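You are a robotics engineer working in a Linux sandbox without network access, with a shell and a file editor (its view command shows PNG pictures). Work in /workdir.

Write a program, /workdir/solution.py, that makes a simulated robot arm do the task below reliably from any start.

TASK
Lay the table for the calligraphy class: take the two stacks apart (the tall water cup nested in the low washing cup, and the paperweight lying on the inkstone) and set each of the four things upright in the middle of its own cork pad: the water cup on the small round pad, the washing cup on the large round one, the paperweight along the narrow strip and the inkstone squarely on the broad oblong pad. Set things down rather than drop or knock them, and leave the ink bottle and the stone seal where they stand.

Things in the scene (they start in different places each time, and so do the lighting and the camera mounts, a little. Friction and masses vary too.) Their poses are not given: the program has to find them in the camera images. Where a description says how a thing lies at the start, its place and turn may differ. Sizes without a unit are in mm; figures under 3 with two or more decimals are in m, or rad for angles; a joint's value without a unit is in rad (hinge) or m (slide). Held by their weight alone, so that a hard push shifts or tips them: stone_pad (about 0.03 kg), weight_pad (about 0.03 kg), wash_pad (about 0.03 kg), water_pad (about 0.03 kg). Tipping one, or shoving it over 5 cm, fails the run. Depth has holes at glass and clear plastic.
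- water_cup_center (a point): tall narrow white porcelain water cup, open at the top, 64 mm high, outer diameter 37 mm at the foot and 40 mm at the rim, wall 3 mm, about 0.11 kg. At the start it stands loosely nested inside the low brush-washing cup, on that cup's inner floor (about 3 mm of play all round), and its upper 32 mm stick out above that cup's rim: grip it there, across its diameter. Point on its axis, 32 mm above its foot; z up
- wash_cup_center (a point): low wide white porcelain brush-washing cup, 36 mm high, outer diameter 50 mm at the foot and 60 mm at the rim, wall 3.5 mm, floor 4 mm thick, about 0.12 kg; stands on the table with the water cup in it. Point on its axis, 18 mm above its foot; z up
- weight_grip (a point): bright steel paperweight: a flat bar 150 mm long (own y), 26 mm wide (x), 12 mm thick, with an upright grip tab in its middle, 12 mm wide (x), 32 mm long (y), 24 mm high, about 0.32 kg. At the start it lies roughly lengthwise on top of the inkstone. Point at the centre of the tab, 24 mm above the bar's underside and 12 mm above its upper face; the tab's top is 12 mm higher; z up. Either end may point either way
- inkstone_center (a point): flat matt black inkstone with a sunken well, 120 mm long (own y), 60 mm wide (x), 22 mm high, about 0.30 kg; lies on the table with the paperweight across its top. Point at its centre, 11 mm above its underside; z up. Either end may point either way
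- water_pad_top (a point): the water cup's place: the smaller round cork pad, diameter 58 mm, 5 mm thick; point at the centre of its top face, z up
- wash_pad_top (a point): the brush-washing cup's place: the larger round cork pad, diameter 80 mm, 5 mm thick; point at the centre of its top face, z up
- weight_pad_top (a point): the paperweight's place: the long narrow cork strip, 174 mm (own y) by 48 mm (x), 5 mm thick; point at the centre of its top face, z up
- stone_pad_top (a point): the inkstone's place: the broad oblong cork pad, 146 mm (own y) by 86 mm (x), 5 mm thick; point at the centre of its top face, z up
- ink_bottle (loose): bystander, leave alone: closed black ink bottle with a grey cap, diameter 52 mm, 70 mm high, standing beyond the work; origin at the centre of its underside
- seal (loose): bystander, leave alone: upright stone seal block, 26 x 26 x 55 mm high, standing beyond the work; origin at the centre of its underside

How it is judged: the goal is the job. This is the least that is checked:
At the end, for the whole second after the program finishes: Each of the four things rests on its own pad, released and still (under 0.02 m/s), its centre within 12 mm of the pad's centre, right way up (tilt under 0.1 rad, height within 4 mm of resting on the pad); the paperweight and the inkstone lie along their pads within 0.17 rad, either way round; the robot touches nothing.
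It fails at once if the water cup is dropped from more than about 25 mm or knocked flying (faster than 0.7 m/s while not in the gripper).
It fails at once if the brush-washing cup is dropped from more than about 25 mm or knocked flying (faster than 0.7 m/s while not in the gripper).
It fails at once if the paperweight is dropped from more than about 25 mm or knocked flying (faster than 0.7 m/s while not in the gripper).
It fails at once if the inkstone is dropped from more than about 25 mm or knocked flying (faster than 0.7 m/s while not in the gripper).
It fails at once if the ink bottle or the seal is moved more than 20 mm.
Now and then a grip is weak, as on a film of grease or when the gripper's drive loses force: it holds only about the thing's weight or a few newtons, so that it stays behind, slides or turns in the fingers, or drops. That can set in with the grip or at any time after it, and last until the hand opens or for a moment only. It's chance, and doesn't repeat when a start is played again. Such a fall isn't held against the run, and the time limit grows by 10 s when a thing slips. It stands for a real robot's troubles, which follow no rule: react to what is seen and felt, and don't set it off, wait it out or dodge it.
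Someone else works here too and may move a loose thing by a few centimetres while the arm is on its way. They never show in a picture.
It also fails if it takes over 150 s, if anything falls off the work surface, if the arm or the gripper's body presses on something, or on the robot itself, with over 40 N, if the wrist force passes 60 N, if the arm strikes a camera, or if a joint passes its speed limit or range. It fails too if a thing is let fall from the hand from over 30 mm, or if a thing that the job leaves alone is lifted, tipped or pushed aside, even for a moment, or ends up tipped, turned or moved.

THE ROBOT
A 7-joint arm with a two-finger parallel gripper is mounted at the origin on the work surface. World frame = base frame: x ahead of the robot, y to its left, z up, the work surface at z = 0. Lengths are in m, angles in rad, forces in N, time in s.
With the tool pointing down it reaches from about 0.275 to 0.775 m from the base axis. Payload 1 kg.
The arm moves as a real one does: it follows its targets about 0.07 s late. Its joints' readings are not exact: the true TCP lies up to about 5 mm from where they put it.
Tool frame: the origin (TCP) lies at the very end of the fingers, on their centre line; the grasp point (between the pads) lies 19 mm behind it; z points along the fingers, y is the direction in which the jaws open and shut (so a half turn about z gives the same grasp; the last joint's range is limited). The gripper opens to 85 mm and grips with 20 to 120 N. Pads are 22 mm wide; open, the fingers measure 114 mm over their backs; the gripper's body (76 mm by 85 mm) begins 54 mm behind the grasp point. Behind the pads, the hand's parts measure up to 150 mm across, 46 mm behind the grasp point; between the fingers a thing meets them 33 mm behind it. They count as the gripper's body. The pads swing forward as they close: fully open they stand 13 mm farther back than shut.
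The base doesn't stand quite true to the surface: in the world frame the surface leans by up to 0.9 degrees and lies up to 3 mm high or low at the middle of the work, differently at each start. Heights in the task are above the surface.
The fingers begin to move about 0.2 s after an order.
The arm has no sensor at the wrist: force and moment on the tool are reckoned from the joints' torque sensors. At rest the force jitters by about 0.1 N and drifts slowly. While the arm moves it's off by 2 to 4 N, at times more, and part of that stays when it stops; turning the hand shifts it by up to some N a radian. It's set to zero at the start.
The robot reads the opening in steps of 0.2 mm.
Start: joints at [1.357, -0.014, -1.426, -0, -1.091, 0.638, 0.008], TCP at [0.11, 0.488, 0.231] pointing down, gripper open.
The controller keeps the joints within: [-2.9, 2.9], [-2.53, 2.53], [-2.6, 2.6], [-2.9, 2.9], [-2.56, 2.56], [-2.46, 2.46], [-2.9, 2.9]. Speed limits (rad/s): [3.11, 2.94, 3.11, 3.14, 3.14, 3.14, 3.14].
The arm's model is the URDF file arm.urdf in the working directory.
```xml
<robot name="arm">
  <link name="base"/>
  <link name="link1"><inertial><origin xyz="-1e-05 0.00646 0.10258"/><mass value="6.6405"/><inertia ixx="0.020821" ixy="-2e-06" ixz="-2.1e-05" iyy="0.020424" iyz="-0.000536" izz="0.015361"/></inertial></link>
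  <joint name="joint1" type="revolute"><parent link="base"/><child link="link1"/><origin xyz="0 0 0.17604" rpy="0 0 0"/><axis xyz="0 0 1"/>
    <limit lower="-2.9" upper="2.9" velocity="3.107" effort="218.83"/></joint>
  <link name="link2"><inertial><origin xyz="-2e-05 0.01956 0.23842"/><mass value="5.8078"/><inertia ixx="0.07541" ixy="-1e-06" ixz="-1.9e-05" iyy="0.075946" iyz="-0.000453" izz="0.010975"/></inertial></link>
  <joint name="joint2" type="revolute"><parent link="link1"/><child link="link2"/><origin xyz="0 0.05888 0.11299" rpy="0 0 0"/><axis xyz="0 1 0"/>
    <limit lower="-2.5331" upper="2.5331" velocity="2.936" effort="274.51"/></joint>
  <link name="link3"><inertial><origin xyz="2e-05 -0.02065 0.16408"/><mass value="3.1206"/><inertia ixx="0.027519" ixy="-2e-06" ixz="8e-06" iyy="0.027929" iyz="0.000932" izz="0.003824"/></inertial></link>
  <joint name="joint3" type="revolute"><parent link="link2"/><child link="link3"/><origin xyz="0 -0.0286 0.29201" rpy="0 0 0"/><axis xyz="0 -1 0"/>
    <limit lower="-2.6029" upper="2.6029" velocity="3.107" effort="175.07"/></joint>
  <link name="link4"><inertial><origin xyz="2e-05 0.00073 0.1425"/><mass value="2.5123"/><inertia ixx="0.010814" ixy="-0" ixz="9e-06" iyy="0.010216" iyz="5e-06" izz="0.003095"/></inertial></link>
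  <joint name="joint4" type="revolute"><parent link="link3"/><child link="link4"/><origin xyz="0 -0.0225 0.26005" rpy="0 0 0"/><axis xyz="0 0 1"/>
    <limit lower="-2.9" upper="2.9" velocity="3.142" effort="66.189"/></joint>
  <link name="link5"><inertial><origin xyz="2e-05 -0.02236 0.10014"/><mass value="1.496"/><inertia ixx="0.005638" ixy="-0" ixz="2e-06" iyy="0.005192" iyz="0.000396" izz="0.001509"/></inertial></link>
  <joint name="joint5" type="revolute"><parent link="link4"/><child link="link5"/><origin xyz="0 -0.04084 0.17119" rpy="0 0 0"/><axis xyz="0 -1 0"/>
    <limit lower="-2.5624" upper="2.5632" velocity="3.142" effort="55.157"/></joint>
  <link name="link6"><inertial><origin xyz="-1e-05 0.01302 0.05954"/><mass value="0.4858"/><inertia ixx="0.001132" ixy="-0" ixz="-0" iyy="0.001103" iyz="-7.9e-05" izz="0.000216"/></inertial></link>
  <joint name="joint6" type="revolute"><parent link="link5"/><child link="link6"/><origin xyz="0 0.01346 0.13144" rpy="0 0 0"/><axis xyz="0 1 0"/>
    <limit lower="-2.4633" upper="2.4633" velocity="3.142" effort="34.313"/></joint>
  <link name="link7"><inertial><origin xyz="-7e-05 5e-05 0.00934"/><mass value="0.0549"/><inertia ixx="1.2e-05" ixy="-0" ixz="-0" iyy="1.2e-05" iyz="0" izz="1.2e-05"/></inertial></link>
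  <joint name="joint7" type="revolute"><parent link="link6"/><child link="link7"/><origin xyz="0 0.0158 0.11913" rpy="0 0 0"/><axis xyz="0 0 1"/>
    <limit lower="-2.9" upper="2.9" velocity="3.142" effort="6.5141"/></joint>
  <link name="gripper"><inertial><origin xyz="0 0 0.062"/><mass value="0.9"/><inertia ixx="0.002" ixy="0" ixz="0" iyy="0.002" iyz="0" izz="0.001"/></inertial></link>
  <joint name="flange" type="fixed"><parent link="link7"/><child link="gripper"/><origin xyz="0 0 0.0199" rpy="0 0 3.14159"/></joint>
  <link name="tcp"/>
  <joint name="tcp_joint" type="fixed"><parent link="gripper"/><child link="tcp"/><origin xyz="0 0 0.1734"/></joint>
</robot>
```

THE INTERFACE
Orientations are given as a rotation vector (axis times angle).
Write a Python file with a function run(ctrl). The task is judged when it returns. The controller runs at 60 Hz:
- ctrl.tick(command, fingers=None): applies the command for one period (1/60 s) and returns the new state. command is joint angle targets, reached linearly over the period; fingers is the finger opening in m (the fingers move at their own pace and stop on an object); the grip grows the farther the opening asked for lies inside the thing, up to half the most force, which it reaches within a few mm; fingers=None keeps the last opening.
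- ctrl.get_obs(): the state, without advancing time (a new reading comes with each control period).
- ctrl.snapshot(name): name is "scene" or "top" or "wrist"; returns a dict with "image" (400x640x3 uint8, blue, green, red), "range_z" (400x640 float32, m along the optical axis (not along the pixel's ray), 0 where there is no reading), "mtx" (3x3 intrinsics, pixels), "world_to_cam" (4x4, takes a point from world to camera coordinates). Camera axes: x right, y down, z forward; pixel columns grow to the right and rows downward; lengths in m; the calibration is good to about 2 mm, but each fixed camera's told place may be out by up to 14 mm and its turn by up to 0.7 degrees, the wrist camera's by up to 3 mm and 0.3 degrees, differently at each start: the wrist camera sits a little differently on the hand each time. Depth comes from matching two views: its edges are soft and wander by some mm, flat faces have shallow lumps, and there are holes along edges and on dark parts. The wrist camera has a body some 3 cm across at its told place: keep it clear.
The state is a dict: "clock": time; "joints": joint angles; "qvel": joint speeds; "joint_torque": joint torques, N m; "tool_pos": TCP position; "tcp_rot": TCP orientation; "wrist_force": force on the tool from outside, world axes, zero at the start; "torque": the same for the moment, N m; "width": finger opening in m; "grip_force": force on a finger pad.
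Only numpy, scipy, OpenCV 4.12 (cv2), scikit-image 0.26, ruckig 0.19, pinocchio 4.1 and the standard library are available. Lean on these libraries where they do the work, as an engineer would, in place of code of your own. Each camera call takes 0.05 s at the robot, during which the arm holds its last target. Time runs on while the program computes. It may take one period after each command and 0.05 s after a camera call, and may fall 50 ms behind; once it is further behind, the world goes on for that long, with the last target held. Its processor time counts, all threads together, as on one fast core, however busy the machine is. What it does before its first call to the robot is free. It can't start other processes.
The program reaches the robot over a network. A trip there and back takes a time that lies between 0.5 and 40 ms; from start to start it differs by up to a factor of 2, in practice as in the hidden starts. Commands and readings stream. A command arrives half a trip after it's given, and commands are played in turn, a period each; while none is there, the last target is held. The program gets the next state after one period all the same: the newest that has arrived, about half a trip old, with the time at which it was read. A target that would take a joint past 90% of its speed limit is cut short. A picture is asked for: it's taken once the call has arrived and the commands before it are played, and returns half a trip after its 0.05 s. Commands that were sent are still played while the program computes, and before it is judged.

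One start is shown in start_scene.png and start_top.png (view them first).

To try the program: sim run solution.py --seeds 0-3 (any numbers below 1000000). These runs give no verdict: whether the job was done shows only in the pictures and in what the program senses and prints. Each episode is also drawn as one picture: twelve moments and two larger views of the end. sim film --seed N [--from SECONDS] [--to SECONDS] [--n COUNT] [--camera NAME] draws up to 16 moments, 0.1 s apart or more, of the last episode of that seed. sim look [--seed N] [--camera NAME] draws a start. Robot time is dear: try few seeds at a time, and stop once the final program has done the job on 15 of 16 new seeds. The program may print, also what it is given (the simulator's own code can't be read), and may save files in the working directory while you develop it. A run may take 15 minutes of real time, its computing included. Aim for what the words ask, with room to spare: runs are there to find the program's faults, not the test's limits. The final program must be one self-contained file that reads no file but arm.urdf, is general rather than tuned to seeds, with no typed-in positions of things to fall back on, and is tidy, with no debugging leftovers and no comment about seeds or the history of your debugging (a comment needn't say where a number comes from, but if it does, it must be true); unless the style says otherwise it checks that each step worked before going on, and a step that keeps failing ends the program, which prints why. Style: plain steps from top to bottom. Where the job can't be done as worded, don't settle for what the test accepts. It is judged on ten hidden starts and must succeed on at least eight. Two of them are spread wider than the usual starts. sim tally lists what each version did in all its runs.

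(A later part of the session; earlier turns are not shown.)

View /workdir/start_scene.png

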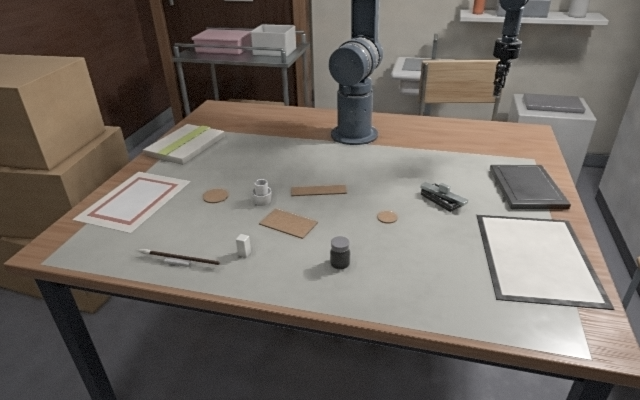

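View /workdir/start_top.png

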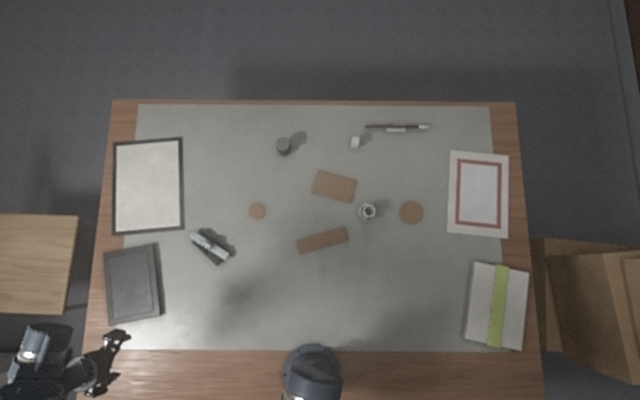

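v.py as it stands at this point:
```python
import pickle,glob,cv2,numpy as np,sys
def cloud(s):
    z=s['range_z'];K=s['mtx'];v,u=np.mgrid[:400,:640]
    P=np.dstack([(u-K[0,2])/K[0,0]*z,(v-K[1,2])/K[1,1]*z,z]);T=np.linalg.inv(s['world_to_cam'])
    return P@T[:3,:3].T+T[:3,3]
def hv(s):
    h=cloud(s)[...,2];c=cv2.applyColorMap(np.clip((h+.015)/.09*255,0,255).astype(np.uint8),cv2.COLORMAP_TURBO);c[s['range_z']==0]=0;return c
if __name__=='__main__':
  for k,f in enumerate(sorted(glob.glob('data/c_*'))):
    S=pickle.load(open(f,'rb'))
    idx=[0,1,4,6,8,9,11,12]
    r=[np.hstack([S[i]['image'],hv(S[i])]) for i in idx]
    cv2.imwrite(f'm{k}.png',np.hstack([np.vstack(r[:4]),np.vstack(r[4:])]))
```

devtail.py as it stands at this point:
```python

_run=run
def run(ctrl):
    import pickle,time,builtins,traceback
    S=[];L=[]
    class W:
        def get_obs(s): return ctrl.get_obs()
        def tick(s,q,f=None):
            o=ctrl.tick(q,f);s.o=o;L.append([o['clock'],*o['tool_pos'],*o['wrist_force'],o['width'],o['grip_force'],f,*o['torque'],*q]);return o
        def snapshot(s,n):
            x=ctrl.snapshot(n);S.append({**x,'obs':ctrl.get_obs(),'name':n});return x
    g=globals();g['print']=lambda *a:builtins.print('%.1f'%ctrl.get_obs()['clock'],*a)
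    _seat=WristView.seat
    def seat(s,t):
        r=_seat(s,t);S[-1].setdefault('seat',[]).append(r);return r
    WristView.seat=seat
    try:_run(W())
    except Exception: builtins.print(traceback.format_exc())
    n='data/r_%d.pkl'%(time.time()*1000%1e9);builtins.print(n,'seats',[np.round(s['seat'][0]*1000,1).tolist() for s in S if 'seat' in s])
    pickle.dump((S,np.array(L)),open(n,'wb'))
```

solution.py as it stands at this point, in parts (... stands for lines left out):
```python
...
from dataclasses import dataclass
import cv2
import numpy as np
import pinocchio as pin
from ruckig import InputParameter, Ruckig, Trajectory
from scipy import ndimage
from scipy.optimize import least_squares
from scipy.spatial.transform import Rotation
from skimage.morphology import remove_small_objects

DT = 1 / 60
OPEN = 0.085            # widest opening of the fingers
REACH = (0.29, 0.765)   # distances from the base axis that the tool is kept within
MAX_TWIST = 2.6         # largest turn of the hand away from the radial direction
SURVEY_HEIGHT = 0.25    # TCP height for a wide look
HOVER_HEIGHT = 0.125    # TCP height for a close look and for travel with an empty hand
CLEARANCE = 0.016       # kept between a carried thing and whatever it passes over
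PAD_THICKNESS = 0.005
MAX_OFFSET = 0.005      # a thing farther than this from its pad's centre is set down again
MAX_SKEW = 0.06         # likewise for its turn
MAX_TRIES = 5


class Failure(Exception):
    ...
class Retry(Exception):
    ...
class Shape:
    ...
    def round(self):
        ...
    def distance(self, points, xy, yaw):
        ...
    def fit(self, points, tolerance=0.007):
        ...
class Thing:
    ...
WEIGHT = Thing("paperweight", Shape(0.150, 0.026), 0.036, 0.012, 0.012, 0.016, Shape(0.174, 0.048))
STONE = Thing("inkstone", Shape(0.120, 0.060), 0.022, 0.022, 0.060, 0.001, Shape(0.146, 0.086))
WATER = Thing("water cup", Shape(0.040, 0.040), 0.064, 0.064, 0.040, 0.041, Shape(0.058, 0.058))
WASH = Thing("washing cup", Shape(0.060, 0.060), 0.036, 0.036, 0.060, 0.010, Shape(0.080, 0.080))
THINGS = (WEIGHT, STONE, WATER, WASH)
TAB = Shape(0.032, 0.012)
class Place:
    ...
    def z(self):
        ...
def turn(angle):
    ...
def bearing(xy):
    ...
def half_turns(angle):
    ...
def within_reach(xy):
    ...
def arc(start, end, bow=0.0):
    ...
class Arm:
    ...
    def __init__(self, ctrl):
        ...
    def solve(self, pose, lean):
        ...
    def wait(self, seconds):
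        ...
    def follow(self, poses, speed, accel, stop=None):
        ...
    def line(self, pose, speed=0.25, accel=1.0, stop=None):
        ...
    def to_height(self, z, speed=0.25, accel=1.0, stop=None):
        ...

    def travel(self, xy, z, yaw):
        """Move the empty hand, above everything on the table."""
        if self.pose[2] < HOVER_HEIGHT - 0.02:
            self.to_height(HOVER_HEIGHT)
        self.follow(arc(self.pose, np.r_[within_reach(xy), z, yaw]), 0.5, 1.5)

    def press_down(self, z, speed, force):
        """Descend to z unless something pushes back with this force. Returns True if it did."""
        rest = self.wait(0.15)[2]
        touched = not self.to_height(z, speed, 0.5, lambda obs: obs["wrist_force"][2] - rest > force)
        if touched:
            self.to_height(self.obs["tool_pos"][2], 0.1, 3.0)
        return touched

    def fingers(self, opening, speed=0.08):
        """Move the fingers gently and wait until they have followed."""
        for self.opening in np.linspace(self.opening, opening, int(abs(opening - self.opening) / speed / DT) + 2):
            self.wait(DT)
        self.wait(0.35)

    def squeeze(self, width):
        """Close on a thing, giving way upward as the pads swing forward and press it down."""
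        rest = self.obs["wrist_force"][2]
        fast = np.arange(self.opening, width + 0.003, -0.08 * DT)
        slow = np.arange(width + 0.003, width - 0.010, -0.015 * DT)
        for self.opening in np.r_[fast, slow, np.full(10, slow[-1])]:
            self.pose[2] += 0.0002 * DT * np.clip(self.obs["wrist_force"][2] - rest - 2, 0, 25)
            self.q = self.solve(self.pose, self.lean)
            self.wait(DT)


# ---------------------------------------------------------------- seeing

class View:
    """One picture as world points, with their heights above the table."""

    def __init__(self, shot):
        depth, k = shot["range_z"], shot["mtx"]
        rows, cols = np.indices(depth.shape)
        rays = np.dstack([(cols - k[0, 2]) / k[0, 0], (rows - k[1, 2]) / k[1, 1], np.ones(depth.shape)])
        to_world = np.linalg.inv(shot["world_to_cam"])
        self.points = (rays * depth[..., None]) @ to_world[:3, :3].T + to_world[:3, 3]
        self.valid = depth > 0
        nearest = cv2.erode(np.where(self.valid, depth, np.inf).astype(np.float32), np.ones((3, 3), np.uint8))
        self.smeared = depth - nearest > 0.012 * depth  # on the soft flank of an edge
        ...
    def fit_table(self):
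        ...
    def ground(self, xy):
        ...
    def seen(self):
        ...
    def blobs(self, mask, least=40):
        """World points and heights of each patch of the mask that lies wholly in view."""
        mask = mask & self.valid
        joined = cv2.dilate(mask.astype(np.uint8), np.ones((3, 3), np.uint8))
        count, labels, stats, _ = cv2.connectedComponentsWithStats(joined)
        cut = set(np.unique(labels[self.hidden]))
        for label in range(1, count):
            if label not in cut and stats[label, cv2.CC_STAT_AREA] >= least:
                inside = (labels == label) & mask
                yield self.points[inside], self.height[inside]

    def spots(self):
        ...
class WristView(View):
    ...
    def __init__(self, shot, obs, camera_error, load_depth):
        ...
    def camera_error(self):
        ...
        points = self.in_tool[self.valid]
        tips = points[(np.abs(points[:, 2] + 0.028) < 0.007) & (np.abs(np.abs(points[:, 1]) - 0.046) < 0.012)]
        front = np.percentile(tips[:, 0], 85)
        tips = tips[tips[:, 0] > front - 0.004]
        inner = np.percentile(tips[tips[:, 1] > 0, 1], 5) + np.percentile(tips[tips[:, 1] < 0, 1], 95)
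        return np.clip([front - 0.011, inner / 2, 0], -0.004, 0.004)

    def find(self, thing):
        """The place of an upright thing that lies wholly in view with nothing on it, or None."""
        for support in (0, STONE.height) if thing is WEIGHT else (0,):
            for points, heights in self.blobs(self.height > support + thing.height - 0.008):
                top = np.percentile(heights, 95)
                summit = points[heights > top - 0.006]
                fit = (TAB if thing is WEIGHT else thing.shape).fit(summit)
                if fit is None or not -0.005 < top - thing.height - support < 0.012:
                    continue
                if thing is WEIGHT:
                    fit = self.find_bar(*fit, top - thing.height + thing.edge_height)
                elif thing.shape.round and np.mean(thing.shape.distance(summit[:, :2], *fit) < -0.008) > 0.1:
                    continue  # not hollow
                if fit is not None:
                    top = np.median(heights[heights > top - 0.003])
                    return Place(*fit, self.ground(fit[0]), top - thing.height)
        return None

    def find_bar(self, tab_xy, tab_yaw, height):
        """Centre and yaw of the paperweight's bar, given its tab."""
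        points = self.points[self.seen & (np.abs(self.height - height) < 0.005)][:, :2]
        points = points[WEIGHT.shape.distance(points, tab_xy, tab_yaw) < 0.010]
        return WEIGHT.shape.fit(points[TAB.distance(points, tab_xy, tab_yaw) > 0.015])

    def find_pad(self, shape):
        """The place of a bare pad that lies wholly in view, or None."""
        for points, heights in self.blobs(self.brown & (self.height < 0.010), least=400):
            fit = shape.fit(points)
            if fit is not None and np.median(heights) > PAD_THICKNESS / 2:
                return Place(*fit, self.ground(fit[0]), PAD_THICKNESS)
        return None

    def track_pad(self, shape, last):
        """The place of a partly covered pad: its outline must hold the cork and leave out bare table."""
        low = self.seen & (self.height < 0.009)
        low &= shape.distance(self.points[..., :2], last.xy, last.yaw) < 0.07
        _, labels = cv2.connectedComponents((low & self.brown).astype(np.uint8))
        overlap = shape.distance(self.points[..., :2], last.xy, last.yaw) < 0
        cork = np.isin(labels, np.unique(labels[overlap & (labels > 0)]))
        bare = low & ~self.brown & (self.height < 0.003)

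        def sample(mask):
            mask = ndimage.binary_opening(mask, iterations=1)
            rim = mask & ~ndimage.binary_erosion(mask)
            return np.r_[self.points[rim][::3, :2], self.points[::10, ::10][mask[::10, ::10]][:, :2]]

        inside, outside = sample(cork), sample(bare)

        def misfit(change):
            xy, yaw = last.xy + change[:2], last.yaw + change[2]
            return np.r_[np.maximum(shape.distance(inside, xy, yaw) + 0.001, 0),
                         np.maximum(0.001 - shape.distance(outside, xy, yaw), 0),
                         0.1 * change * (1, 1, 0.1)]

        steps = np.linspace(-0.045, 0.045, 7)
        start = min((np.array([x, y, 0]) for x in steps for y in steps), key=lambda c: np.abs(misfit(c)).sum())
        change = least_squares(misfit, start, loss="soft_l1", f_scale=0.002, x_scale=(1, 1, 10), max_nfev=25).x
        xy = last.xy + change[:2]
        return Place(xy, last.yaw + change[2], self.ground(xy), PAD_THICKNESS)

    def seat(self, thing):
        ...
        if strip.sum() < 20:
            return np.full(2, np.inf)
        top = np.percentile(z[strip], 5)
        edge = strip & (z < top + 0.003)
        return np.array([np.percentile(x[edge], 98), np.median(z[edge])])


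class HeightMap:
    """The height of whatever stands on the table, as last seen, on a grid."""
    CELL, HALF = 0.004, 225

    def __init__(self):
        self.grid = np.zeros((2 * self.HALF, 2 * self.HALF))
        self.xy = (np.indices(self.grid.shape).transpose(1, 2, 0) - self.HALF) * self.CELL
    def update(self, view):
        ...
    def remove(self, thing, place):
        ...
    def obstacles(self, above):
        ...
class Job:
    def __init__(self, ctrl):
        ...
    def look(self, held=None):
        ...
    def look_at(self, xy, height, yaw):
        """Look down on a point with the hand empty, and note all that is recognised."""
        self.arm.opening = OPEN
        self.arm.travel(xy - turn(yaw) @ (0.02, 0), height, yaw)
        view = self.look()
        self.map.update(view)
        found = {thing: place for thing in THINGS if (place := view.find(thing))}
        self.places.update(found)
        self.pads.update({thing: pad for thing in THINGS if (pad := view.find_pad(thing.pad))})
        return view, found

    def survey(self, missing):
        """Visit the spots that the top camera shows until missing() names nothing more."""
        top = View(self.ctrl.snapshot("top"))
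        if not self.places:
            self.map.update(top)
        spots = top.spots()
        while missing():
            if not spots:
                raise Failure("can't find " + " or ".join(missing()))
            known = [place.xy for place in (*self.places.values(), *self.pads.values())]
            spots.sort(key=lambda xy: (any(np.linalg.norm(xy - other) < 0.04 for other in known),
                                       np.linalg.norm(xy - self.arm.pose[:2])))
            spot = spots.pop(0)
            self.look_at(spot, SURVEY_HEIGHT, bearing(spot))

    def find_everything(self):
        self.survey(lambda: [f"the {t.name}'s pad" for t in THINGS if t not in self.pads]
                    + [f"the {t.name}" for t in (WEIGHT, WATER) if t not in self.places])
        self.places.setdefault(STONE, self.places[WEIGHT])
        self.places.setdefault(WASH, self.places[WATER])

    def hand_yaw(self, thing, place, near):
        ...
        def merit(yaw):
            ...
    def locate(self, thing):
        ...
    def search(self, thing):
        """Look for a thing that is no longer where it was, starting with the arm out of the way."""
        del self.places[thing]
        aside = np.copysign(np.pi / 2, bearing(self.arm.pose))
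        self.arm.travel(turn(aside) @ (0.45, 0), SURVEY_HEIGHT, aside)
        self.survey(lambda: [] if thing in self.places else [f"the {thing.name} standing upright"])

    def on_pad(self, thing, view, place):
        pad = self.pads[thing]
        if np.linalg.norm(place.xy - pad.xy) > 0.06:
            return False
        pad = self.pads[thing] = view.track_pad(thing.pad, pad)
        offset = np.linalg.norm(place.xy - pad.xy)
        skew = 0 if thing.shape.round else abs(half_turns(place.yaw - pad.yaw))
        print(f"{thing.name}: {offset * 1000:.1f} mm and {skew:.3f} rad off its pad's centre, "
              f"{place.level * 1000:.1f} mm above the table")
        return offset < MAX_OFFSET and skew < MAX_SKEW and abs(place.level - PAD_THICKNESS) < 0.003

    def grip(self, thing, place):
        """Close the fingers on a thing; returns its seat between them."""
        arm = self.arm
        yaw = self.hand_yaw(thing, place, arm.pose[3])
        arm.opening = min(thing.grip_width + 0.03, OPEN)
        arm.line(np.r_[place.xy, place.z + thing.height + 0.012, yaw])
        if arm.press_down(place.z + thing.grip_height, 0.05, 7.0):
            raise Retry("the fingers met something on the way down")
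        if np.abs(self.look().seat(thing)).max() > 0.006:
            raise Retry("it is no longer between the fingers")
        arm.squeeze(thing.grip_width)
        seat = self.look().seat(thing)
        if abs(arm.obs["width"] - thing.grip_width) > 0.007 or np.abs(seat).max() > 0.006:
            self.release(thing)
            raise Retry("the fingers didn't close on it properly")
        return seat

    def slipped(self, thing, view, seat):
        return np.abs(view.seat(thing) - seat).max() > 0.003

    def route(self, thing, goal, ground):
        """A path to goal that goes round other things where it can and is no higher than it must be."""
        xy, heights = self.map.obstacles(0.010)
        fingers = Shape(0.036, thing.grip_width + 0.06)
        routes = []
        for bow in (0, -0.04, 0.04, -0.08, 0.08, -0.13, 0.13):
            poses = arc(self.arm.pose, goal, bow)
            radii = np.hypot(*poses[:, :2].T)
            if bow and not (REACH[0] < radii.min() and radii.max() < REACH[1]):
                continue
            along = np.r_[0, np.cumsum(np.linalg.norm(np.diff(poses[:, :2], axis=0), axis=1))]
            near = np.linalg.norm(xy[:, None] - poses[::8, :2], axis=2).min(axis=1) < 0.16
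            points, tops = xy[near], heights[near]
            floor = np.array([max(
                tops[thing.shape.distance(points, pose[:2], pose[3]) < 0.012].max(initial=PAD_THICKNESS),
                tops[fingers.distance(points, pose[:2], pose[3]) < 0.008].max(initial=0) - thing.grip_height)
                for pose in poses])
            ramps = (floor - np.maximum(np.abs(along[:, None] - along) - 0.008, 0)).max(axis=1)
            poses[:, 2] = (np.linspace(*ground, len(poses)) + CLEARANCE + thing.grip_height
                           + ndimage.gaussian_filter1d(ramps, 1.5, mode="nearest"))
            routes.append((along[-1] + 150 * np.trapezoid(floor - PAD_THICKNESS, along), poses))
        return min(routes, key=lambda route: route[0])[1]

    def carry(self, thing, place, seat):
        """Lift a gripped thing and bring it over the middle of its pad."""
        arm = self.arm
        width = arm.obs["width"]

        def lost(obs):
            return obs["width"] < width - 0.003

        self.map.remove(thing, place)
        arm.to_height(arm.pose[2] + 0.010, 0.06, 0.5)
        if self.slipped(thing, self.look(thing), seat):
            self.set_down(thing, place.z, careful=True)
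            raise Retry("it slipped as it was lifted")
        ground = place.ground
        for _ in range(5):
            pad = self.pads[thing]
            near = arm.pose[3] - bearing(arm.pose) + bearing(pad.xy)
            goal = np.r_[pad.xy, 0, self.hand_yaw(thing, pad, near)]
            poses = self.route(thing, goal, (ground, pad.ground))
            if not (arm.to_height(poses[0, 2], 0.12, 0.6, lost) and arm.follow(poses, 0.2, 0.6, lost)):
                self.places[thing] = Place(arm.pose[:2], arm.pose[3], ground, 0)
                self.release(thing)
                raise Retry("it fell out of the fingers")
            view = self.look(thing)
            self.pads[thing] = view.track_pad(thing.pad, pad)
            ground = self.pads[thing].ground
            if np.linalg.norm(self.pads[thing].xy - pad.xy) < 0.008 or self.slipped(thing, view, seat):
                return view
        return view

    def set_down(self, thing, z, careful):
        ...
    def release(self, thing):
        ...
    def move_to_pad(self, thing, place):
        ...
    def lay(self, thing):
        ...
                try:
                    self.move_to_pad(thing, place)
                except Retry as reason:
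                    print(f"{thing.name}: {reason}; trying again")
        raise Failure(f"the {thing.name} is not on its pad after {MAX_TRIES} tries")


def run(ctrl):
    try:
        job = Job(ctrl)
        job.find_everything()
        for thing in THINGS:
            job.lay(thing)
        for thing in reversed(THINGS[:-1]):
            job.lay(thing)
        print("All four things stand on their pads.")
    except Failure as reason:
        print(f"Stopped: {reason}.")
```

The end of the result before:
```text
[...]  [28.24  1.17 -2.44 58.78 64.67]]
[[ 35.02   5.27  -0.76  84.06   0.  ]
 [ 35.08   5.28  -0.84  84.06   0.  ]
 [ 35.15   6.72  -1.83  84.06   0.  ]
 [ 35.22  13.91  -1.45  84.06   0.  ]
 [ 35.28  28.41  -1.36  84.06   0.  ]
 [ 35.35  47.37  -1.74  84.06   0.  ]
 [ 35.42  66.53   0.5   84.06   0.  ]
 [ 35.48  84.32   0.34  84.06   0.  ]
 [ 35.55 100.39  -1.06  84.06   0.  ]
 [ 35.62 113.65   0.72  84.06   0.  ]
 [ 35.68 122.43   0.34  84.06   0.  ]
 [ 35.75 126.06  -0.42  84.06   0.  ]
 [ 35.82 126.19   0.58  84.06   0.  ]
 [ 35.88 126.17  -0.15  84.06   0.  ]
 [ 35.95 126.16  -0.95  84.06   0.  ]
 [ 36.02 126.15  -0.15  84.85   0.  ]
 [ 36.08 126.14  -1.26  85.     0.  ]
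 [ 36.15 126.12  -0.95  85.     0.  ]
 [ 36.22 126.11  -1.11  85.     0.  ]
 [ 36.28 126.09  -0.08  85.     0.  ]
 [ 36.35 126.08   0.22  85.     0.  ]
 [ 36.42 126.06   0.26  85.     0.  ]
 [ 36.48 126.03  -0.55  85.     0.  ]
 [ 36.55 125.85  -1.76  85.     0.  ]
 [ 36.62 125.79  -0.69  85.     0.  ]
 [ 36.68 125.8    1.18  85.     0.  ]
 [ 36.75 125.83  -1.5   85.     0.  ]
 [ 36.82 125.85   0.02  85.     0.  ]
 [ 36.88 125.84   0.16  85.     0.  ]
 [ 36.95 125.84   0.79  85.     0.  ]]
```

```bash
cd /workdir; python3 - <<'E'
s=open('solution.py').read()
def rep(a,b):
    global s
    assert s.count(a)==1,a
    s=s.replace(a,b)
def between(a,b,new):
    global s
    i=s.index(a);j=s.index(b,i);s=s[:i]+new+s[j:]
rep("CLEARANCE = 0.016 ","CLEARANCE = 0.018 ")
between("    def press_down(","# ---------------------------------------------------------------- seeing",'''    def press_down(self, z, speed, force):
        """Descend to z unless something pushes back with this force. Returns True if it did."""
        rest = self.wait(0.1)[2]
        touched = not self.to_height(z, speed, 0.5, lambda obs: obs["wrist_force"][2] - rest > force)
        if touched:
            self.to_height(self.obs["tool_pos"][2], 0.1, 3.0)
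        return touched

    def squeeze(self, width):
        """Close on a thing. The pads swing forward as they bite, so the hand rises to match."""
        top = self.pose[2] + 0.002
        fast = np.arange(self.opening, width + 0.002, -0.08 * DT)
        slow = np.arange(width + 0.002, width - 0.010, -0.015 * DT)
        for opening in np.r_[fast, slow]:
            self.opening = opening
            if self.obs["width"] < width + 0.001:
                self.pose[2] = min(self.pose[2] + 0.006 * DT, top)
                self.q = self.solve(self.pose, self.lean)
            self.wait(DT)

    def let_go(self, opening):
        """Open the fingers gently, and withdraw upward once they are open."""
        for step in np.linspace(self.opening, opening, 20):
            self.opening = step
            self.wait(DT)
        self.wait(0.3)
        if self.obs["width"] < opening - 0.005:
            self.wait(1.0)
        if self.obs["width"] < opening - 0.005:
            raise Failure("the fingers don't open")
        self.to_height(max(self.pose[2], HOVER_HEIGHT))


''')
rep('''                yield self.points[inside], self.height[inside]''','''                yield self.points[inside], self.height[inside]''')
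rep("                inside = (labels == label) & mask\n","                inside = (labels == label) & mask & ~self.smeared\n                if inside.sum() >= least / 2:\n    ")
between("    def find(self, thing):","    def find_pad(",'''    def find(self, thing):
        """The place of a fairly upright thing that lies wholly in view with nothing on it, or None."""
        for support in (0, STONE.height) if thing is WEIGHT else (0,):
            for points, heights in self.blobs(self.height > support + thing.height - 0.007):
                top = np.percentile(heights, 95)
                summit = points[heights > top - 0.009]
                fit = (TAB if thing is WEIGHT else thing.shape).fit(summit)
                if fit is None or not -0.005 < top - thing.height - support < 0.018:
                    continue
                level = np.percentile(heights[heights > top - 0.009], 70) - thing.height
                if thing is WEIGHT:
                    fit = self.find_bar(*fit, level + thing.edge_height)
                elif thing.shape.round and np.mean(thing.shape.distance(summit[:, :2], *fit) < -0.008) > 0.1:
                    continue  # not hollow
                if fit is not None:
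                    return Place(*fit, self.ground(fit[0]), level)
        return None

    def find_bar(self, tab_xy, tab_yaw, height):
        """Centre and yaw of the paperweight's bar, given its tab and the height of its upper face."""
        xy = self.points[..., :2]
        near = (self.seen & ~self.smeared & (WEIGHT.shape.distance(xy, tab_xy, tab_yaw) < 0.012)
                & (TAB.distance(xy, tab_xy, tab_yaw) > 0.012))
        xy, heights = xy[near], self.height[near]
        along, across = ((xy - tab_xy) @ turn(tab_yaw)).T
        core = (np.abs(along) < 0.06) & (np.abs(across) < 0.005)
        if core.sum() < 50:
            return None
        face = np.polyfit(along[core], heights[core], 1)
        if abs(face[1] - height) > 0.006:
            return None
        return WEIGHT.shape.fit(xy[np.abs(heights - np.polyval(face, along)) < 0.004])

''')
between("    def track_pad(","        def sample(mask)",'''    def track_pad(self, shape, last):
        """Where a partly covered pad is, and whether enough of it shows to be sure.

        Its outline is fitted to hold the visible cork and to leave out the bare table.
        """
        distance = shape.distance(self.points[..., :2], last.xy, last.yaw)
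        low = self.seen & (self.height < 0.009) & (distance < 0.07)
        patches, _ = ndimage.label(low & self.brown)
        cork = np.isin(patches, np.unique(patches[(patches > 0) & (distance < 0)]))
        bare = low & ~self.brown & (self.height < 0.003)

''')
between("        return Place(xy, last.yaw + change[2]","class HeightMap",'''        sure = len(inside) > 30 and np.sum(misfit(change) > 0.004) < 0.1 * len(inside)
        return Place(xy, last.yaw + change[2], self.ground(xy), PAD_THICKNESS), sure

    def seat(self, thing, below=0.0):
        """How far a thing's front edge is from where a proper grip would have it, in the tool frame.

        With below, the hand is still that much above its gripping height.
        """
        proper = (thing.shape.length / 2, 0, thing.grip_height - thing.edge_height + below)
        x, y, z = (self.in_tool[self.valid & ~self.smeared] - proper).T
        near = (x > -0.015) & (x < 0.012) & (z > -0.016) & (z < 0.020)
        strip = near & (np.abs(y) < 0.005)
        if strip.sum() < 20:
            return np.full(3, np.inf)
        top = near & (np.abs(z - np.percentile(z[strip], 5)) < 0.004)
        front = np.percentile(x[top & strip], 98)
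        edge = top & (np.abs(x - front) < 0.005) & (np.abs(y) < thing.shape.width / 2 + 0.012)
        return np.array([front, np.percentile(y[edge], (2, 98)).mean(), np.median(z[top & strip])])


''')
between("    def survey(","    def find_everything",'''    def survey(self, missing):
        """Visit the spots that the top camera shows until missing() names nothing more."""
        top = View(self.ctrl.snapshot("top"))
        if not self.places:
            self.map.update(top)
        for height, twist in ((SURVEY_HEIGHT, 0), (HOVER_HEIGHT + 0.04, np.pi / 2)):
            spots = top.spots()
            while spots and missing():
                known = [place.xy for place in (*self.places.values(), *self.pads.values())]
                spots.sort(key=lambda xy: (any(np.linalg.norm(xy - other) < 0.04 for other in known),
                                           np.linalg.norm(xy - self.arm.pose[:2])))
                spot = spots.pop(0)
                self.look_at(spot, height, bearing(spot) + twist)
        if missing():
            raise Failure("can't find " + " or ".join(missing()))

''')
between("    def on_pad(","    def route(",'''    def on_pad(self, thing, view, place):
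        pad = self.pads[thing]
        if np.linalg.norm(place.xy - pad.xy) > 0.06:
            return False
        pad, sure = view.track_pad(thing.pad, pad)
        if not sure:
            return False
        self.pads[thing] = pad
        offset = np.linalg.norm(place.xy - pad.xy)
        skew = 0 if thing.shape.round else abs(half_turns(place.yaw - pad.yaw))
        print(f"{thing.name}: {offset * 1000:.1f} mm and {skew:.3f} rad off its pad, "
              f"{place.level * 1000:.1f} mm above the table")
        return offset < MAX_OFFSET and skew < MAX_SKEW and abs(place.level - PAD_THICKNESS) < 0.0035

    def grip(self, thing, place):
        """Close the fingers on a thing; returns its seat between them."""
        arm = self.arm
        yaw = self.hand_yaw(thing, place, arm.pose[3])
        arm.opening = thing.grip_width + 0.022
        over = np.r_[place.xy, place.ground + 0.095, yaw]
        entry = np.r_[place.xy, place.z + thing.height + 0.008, yaw]
        arm.follow(np.array([arm.pose, over, entry]), 0.2, 0.8)
        seat = self.look().seat(thing, below=entry[2] - place.z - thing.grip_height)
        if np.abs(seat[:2]).max() > 0.006:
            raise Retry("it is no longer under the fingers")
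        if arm.press_down(place.z + thing.grip_height, 0.03, 7.0):
            raise Retry("the fingers met something on the way down")
        arm.squeeze(thing.grip_width)
        seat = self.look().seat(thing)
        if abs(arm.obs["width"] - thing.grip_width) > 0.007 or np.abs(seat[:2]).max() > 0.007:
            self.set_down(thing, place.z, careful=True)
            raise Retry("the fingers didn't close on it properly")
        return seat

''')
between("    def carry(","def run(ctrl)",'''    def lift(self, thing, place, seat):
        """Raise a gripped thing a little and see that it came along."""
        self.arm.to_height(self.arm.pose[2] + 0.008, 0.06, 0.5)
        if has_slipped(self.look(thing).seat(thing), seat):
            self.set_down(thing, place.z, careful=True)
            raise Retry("it slipped as it was lifted")
        self.map.remove(thing, place)

    def carry(self, thing, ground, seat):
        """Bring a held thing over its pad, following the pad if it has moved. Returns its seat there."""
        arm = self.arm
        width = arm.obs["width"]

        def lost(obs):
            return obs["width"] < width - 0.003

        for _ in range(5):
            pad = self.pads[thing]
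            yaw = self.hand_yaw(thing, pad, arm.pose[3] - bearing(arm.pose) + bearing(pad.xy))
            poses = self.route(thing, np.r_[pad.xy, 0, yaw], (ground, pad.ground))
            poses[:, 2] += abs(seat[2])
            if not (arm.to_height(poses[0, 2], 0.12, 0.6, lost) and arm.follow(poses, 0.2, 0.6, lost)):
                break
            view = self.look(thing)
            seat = view.seat(thing)
            self.pads[thing], sure = view.track_pad(thing.pad, pad)
            ground = self.pads[thing].ground
            if lost(arm.obs):
                break
            if not np.isfinite(seat).all() or (sure and np.linalg.norm(self.pads[thing].xy - pad.xy) < 0.008):
                return seat
        else:
            self.places[thing] = Place(arm.pose[:2], arm.pose[3], ground, 0)
            self.set_down(thing, ground, careful=True)
            self.look_at(arm.pose[:2], SURVEY_HEIGHT, bearing(arm.pose))
            raise Retry("its pad isn't where it was")
        self.places[thing] = Place(arm.pose[:2], arm.pose[3], ground, 0)
        arm.let_go(thing.grip_width + 0.020)
        raise Retry("it fell out of the fingers")

    def put_on_pad(self, thing, seat):
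        """Centre a held thing over its pad and set it down."""
        arm, pad = self.arm, self.pads[thing]
        yaw = arm.pose[3] + (0 if thing.shape.round else half_turns(pad.yaw - arm.pose[3]))
        arm.line(np.r_[pad.xy, arm.pose[2], yaw], 0.1, 0.5)
        self.places[thing] = pad
        self.set_down(thing, pad.z, careful=abs(seat[2]) > 0.003)

    def set_down(self, thing, z, careful):
        """Lower a held thing until it is felt to stand on the surface at z, and let go."""
        arm = self.arm
        rest = z + thing.grip_height
        if not careful and arm.press_down(rest + 0.005, 0.03, 7.0):
            arm.to_height(arm.pose[2] + 0.002)
        arm.press_down(rest - 0.003, 0.006, 4.5)
        arm.let_go(thing.grip_width + 0.020)

    def lay(self, thing):
        """See to it that a thing stands in the middle of its pad."""
        for tries_left in range(MAX_TRIES, -1, -1):
            view, place = self.locate(thing)
            if self.on_pad(thing, view, place):
                return
            if not tries_left:
                raise Failure(f"the {thing.name} is not on its pad after {MAX_TRIES} tries")
            try:
                seat = self.grip(thing, place)
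                self.lift(thing, place, seat)
                seat = self.carry(thing, place.ground, seat)
                self.put_on_pad(thing, seat)
            except Retry as reason:
                print(f"{thing.name}: {reason}; trying again")


''')
rep('has_slipped(self.look(thing).seat(thing), seat)','np.abs(self.look(thing).seat(thing) - seat).max() > 0.003')
rep('''        for thing in reversed(THINGS[:-1]):
''','''        for thing in reversed(THINGS[:-1]):  # they may have been moved since
''')
open('solution.py','w').write(s)

d=open('devtail.py').read()
d=d.replace("def seat(s,t):\n        r=_seat(s,t)","def seat(s,t,below=0.):\n        r=_seat(s,t,below)")
d=d.replace("    pickle.dump((S,np.array(L)),open(n,'wb'))","    for x in S:x['range_z']=(x['range_z']*20000).clip(0,65535).astype(np.uint16)\n    pickle.dump((S[-48:],np.array(L)),open(n,'wb'))")
d=d.replace(""",'seats',[np.round(s['seat'][0]*1000,1).tolist() for s in S if 'seat' in s])""",""",'odd seats',[(round(s['obs']['clock'],1),np.round(s['seat'][0]*1000,1).tolist()) for s in S if 'seat' in s and abs(s['seat'][0]).max()>.0025])""")
open('devtail.py','w').write(d)
E
cat >> v.py <<'E'
def load(f):
    S,L=pickle.load(open(f,'rb'))
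    for x in S:
        if x['range_z'].dtype==np.uint16:x['range_z']=(x['range_z']/20000).astype(np.float32)
    return S,L
E
rm data/r_216889734.pkl data/r_217036082.pkl
cat > t3.py <<'E'
from v import *
import solution as s
np.set_printoptions(precision=1,suppress=True,linewidth=170)
for f in sys.argv[1:]:
    S,L=load(f);print(f)
    e=s.WristView(S[0],S[0]['obs'],np.zeros(3),0).camera_error()
    for x in S[2:]:
        if x['name']!='wrist':continue
        V=s.WristView(x,x['obs'],e,0);o=x['obs'];out=[]
        if 'seat' in x:
            w=o['width']*1000
            out=[(t.name,V.seat(t)*1000) for t in s.THINGS if abs(V.seat(t)).max()<.01]
        else:
            for th in s.THINGS:
                p=V.find(th)
                if p:out.append((th.name,p.xy*1000,round(float(p.yaw),3),round(float(p.level)*1000,1)))
        print('%.1f z=%.3f'%(o['clock'],o['tool_pos'][2]),*[' '.join(map(str,a))+' |' for a in out])
E
python3 t3.py data/r_216883563.pkl data/r_216986178.pkl
```

```text
data/r_216883563.pkl
2.4 z=0.251 water cup [563.3 340.7] 0.21 1.9 |
4.0 z=0.251
5.2 z=0.250 paperweight [ 556.2 -231.9] 1.924 21.7 |
6.6 z=0.125 paperweight [ 557.4 -232. ] 1.922 22.1 |
8.7 z=0.036 paperweight [-0.2  0.1 -1.3] | water cup [-3.3 -8.5  1.8] |
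10.6 z=0.036 paperweight [-0.2  0.  -1.2] | water cup [-3.2 -0.1  2. ] |
11.3 z=0.048 paperweight [-0.1  0.1 -1.1] | water cup [-3.2 -0.2  2. ] |
15.4 z=0.043 paperweight [-0.2  0.4 -1.2] | water cup [-3.1 -0.1  1.9] |
21.7 z=0.125 paperweight [657.3 289. ] 1.298 5.1 | water cup [563.7 341.9] 0.028 3.2 |
24.1 z=0.125 inkstone [ 563.1 -235.7] 2.075 -1.1 |
26.3 z=-0.001 inkstone [ 0.8  0.4 -0. ] |
28.0 z=-0.001 inkstone [0.8 0.2 0.4] |
28.7 z=0.011 inkstone [ 0.8 -0.   0.2] |
31.7 z=0.023 inkstone [0.7 0.  0.2] |
38.1 z=0.125 inkstone [440.9   4. ] 1.315 4.1 |
39.8 z=0.125 paperweight [657.  288.1] 1.291 4.7 | water cup [563.  340.5] 0.136 3.4 |
41.9 z=0.049 water cup [ 0.9  0.  -1.2] | washing cup [-9.1  0.   1.8] |
43.6 z=0.050 water cup [ 0.4  0.2 -0.9] | washing cup [-9.6  0.2  2.1] |
44.4 z=0.061 water cup [ 0.5  0.3 -0.7] | washing cup [-9.5  0.3  2.3] |
49.9 z=0.058 water cup [ 0.5 -0.  -0.9] | washing cup [-9.5 -0.   2.1] |
51.1 z=0.060 water cup [ 0.5  0.2 -0.7] | washing cup [-9.5  0.2  2.3] |
55.5 z=0.126 water cup [ 484.2 -379.1] 2.837 4.4 |
58.0 z=0.125 paperweight [656.9 288.1] 1.298 4.8 | washing cup [563.3 341.2] 0.216 -0.7 |
60.2 z=0.014 washing cup [ 0.4  0.3 -1.9] |
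61.9 z=0.015 washing cup [ 0.3  0.5 -1. ] |
62.7 z=0.027 washing cup [ 0.4  0.4 -0.9] |
66.3 z=0.033 washing cup [ 0.4  0.6 -1. ] |
70.9 z=0.126 washing cup [615.6 -65.1] 2.244 4.3 |
72.4 z=0.124 water cup [ 484.  -378.6] 2.358 4.4 |
74.5 z=0.125 inkstone [440.9   4.6] 1.318 4.1 |
76.2 z=0.124 paperweight [657.4 289.6] 1.297 5.0 |
data/r_216986178.pkl
2.5 z=0.250 paperweight [438.2 -82.6] 3.125 21.6 |
3.7 z=0.250
4.9 z=0.250 water cup [ 661.1 -213.3] 1.109 1.7 |
6.2 z=0.251 water cup [ 662.9 -212.1] 0.725 1.6 |
7.7 z=0.250 paperweight [440.2 -83.7] 3.119 21.9 |
8.8 z=0.123 paperweight [439.5 -83.8] 3.115 22.1 |
10.8 z=0.040 paperweight [ 0.  -0.6 -1.2] | water cup [-3.3 -8.7  1.9] |
12.5 z=0.040 paperweight [-0.  -0.1 -1.1] | water cup [-3.3 -1.8  2.1] |
13.4 z=0.052 paperweight [ 0.1  0.2 -1. ] | water cup [-3.2  0.1  2.1] |
17.2 z=0.040 paperweight [-0.  -0.2 -1.2] | water cup [-3.3 -0.7  1.9] |
21.7 z=0.125 paperweight [644.4 146.3] 1.486 4.9 |
23.6 z=0.126 inkstone [437.3 -85.3] 3.061 -1.1 |
25.8 z=0.002 inkstone [ 1.1  0.2 -0. ] |
27.5 z=0.003 inkstone [1.  0.2 0.7] |
28.3 z=0.015 inkstone [ 1.1 -0.2  0.3] |
31.5 z=0.026 inkstone [1.2 0.2 0.6] |
36.0 z=0.125 inkstone [ 411.6 -283.9] 1.725 3.9 |
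37.4 z=0.124 water cup [ 664.5 -213.7] 1.681 3.5 |
39.5 z=0.047 water cup [ 0.4 -0.1 -1.4] | washing cup [-9.6 -0.1  1.6] |
41.2 z=0.047 water cup [ 0.7  0.  -1.6] | washing cup [-9.3  0.   1.4] |
41.9 z=0.059 water cup [ 0.6  0.2 -1.3] | washing cup [-9.4  0.2  1.7] |
44.4 z=0.065 water cup [ 0.4  0.4 -1.5] | washing cup [-9.6  0.4  1.5] |
45.5 z=0.065 water cup [ 0.6  0.5 -1.4] | washing cup [-9.4  0.5  1.6] |
50.6 z=0.125 water cup [573.1 -81.7] 2.912 4.4 |
51.7 z=0.125 washing cup [ 664.5 -213.9] 1.203 -0.7 |
53.9 z=0.012 washing cup [ 1.1  0.7 -1.9] |
55.6 z=0.013 washing cup [ 0.7  0.6 -0.8] |
56.4 z=0.024 washing cup [ 1.  -0.3 -0.7] |
60.0 z=0.034 washing cup [ 0.9  0.4 -0.8] |
64.5 z=0.126 washing cup [484.4 159.3] 1.941 4.4 |
66.0 z=0.125 water cup [573.  -81.5] 3.008 4.3 |
67.6 z=0.125 inkstone [ 411.5 -283.6] 1.735 3.9 |
70.3 z=0.125 paperweight [644.9 146.5] 1.488 5.0 |
```

```bash
cd /workdir; python3 - <<'E'
s=open('solution.py').read()
def rep(a,b):
    global s
    assert s.count(a)==1,a
    s=s.replace(a,b)
rep("        self.arm.opening = OPEN\n        self.arm.travel(","        self.arm.travel(")
rep('''            self.to_height(HOVER_HEIGHT)
        self.follow(arc''','''            self.to_height(HOVER_HEIGHT)
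        self.opening = OPEN
        self.follow(arc''')
rep('"""Move the empty hand, above everything on the table."""','"""Move the empty hand, open, above everything on the table."""')
open('solution.py','w').write(s)
E
cat > inject.py <<'E'

_run2=run
def run(ctrl):
    st={'at':None,'done':set(),'w':0}
    rng=np.random.default_rng(int(ctrl.snapshot('top')['image'].sum()))
    _carry=Job.carry
    def carry(s,thing,g,seat):
        if thing not in st['done']:
            st['done'].add(thing)
            d=np.linalg.norm(s.pads[thing].xy-s.arm.pose[:2])
            st['at']=ctrl.get_obs()['clock']+(1.3 if thing is WATER else .7)+rng.uniform(0,1)*d/.2;st['w']=thing.grip_width+.002
            import builtins;builtins.print('inject',thing.name,round(st['at'],1))
        try:return _carry(s,thing,g,seat)
        finally:st['at']=None
    Job.carry=carry
    class W:
        get_obs=staticmethod(ctrl.get_obs);snapshot=staticmethod(ctrl.snapshot)
        def tick(s,q,f=None):
            t=ctrl.get_obs()['clock']
            if st['at'] and st['at']<t<st['at']+.2:f=st['w']
            return ctrl.tick(q,f)
    _run2(W())
E
cat solution.py devtail.py inject.py > inj.py; sim run inj.py --seeds 10-13
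```

```text
seed 10: ran (111.92 s, 2.67 s of it while the program computed)
  peaks (forces smoothed over 0.04 s; joint_speed as a share of its limit): {'wrist_N': 35.45, 'joint_speed': 0.63}
  printed:
    inject paperweight 16.2
    18.0 paperweight: it fell out of the fingers; trying again
    31.4 paperweight: 1.0 mm and 0.002 rad off its pad, 4.9 mm above the table
    inject inkstone 39.4
    41.3 inkstone: it fell out of the fingers; trying again
    58.7 inkstone: 1.5 mm and 0.000 rad off its pad, 3.8 mm above the table
    inject water cup 67.9
    69.6 water cup: it fell out of the fingers; trying again
    81.9 water cup: 0.4 mm and 0.000 rad off its pad, 4.2 mm above the table
    inject washing cup 90.3
    92.2 washing cup: it fell out of the fingers; trying again
    104.9 washing cup: 0.5 mm and 0.000 rad off its pad, 4.3 mm above the table
    106.1 water cup: 0.8 mm and 0.000 rad off its pad, 4.3 mm above the table
    108.2 inkstone: 1.4 mm and 0.001 rad off its pad, 3.9 mm above the table
    110.6 paperweight: 0.5 mm and 0.003 rad off its pad, 4.8 mm above the table
    110.6 All four things stand on their pads.
    data/r_217464848.pkl odd seats [(10.4, [-0.6, -1.8, -2.7]), (47.2, [-0.3, -0.5, -4.6]), (49.9, [0.6, 0.4, -3.0]), (50.6, [0.6, 0.2, -2.8]), (52.7, [0.6, 0.3, -2.8])]
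seed 11: ran (119.2 s, 3.62 s of it while the program computed)
  peaks (forces smoothed over 0.04 s; joint_speed as a share of its limit): {'wrist_N': 37.37, 'joint_speed': 0.62}
  printed:
    inject paperweight 19.2
    21.0 paperweight: it fell out of the fingers; trying again
    36.0 paperweight: 0.6 mm and 0.005 rad off its pad, 4.8 mm above the table
    inject inkstone 45.4
    47.3 inkstone: it fell out of the fingers; trying again
    48.9 inkstone: 29.8 mm and 0.009 rad off its pad, 3.7 mm above the table
    59.5 inkstone: 0.5 mm and 0.001 rad off its pad, 3.7 mm above the table
    inject water cup 67.6
    69.3 water cup: it fell out of the fingers; trying again
    71.0 water cup: 52.0 mm and 0.000 rad off its pad, 1.6 mm above the table
    81.0 water cup: 7.2 mm and 0.000 rad off its pad, 3.9 mm above the table
    91.2 water cup: 1.2 mm and 0.000 rad off its pad, 3.9 mm above the table
    inject washing cup 97.9
    99.8 washing cup: it fell out of the fingers; trying again
    112.2 washing cup: 0.6 mm and 0.000 rad off its pad, 4.1 mm above the table
    113.5 water cup: 0.8 mm and 0.000 rad off its pad, 3.9 mm above the table
    115.1 inkstone: 0.9 mm and 0.003 rad off its pad, 3.7 mm above the table
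    117.8 paperweight: 0.8 mm and 0.003 rad off its pad, 4.6 mm above the table
    117.8 All four things stand on their pads.
    data/r_217471671.pkl odd seats [(12.6, [-0.2, 1.4, -2.6]), (72.0, [-0.6, 0.3, 2.9])]
seed 12: ran (126.09 s, 3.36 s of it while the program computed)
  peaks (forces smoothed over 0.04 s; joint_speed as a share of its limit): {'wrist_N': 38.12, 'joint_speed': 0.52}
  printed:
    inject paperweight 16.5
    18.3 paperweight: it fell out of the fingers; trying again
    32.6 paperweight: 0.5 mm and 0.007 rad off its pad, 4.8 mm above the table
    42.9 inkstone: it slipped as it was lifted; trying again
    52.1 inkstone: it slipped as it was lifted; trying again
    inject inkstone 58.6
    60.5 inkstone: it fell out of the fingers; trying again
    75.2 inkstone: 0.6 mm and 0.003 rad off its pad, 3.9 mm above the table
    inject water cup 84.0
    85.7 water cup: it fell out of the fingers; trying again
    98.0 water cup: 0.7 mm and 0.000 rad off its pad, 4.2 mm above the table
    inject washing cup 105.4
    107.5 washing cup: it fell out of the fingers; trying again
    108.3 washing cup: 11.4 mm and 0.000 rad off its pad, 4.2 mm above the table
    118.6 washing cup: 0.9 mm and 0.000 rad off its pad, 4.3 mm above the table
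    120.2 water cup: 0.4 mm and 0.000 rad off its pad, 4.3 mm above the table
    121.9 inkstone: 0.7 mm and 0.003 rad off its pad, 3.9 mm above the table
    124.7 paperweight: 0.5 mm and 0.003 rad off its pad, 4.8 mm above the table
    124.7 All four things stand on their pads.
    data/r_217487062.pkl odd seats [(39.0, [0.4, -0.3, 11.7]), (48.2, [0.7, -0.3, 11.8]), (106.1, [-12.5, 0.3, 19.7])]
seed 13: ran (96.6 s, 3.71 s of it while the program computed)
  peaks (forces smoothed over 0.04 s; joint_speed as a share of its limit): {'wrist_N': 31.61, 'joint_speed': 0.47}; upsets: ['water_pad was moved 32 mm at 5.8 s']
  printed:
    inject paperweight 13.2
    15.0 paperweight: it fell out of the fingers; trying again
    28.5 paperweight: the fingers met something on the way down; trying again
    42.3 paperweight: 0.6 mm and 0.000 rad off its pad, 4.6 mm above the table
    inject inkstone 49.7
    51.6 inkstone: it fell out of the fingers; trying again
    65.6 inkstone: 1.0 mm and 0.004 rad off its pad, 3.9 mm above the table
    inject water cup 73.7
    75.4 water cup: it fell out of the fingers; trying again
    95.2 Stopped: can't find the water cup standing upright.
    data/r_217447128.pkl odd seats []
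seed 10 drawn, picture: /workdir/pics/film_16_10.png
seed 11 drawn, picture: /workdir/pics/film_16_11.png
seed 12 drawn, picture: /workdir/pics/film_16_12.png
seed 13 drawn, picture: /workdir/pics/film_16_13.png
4 run
```

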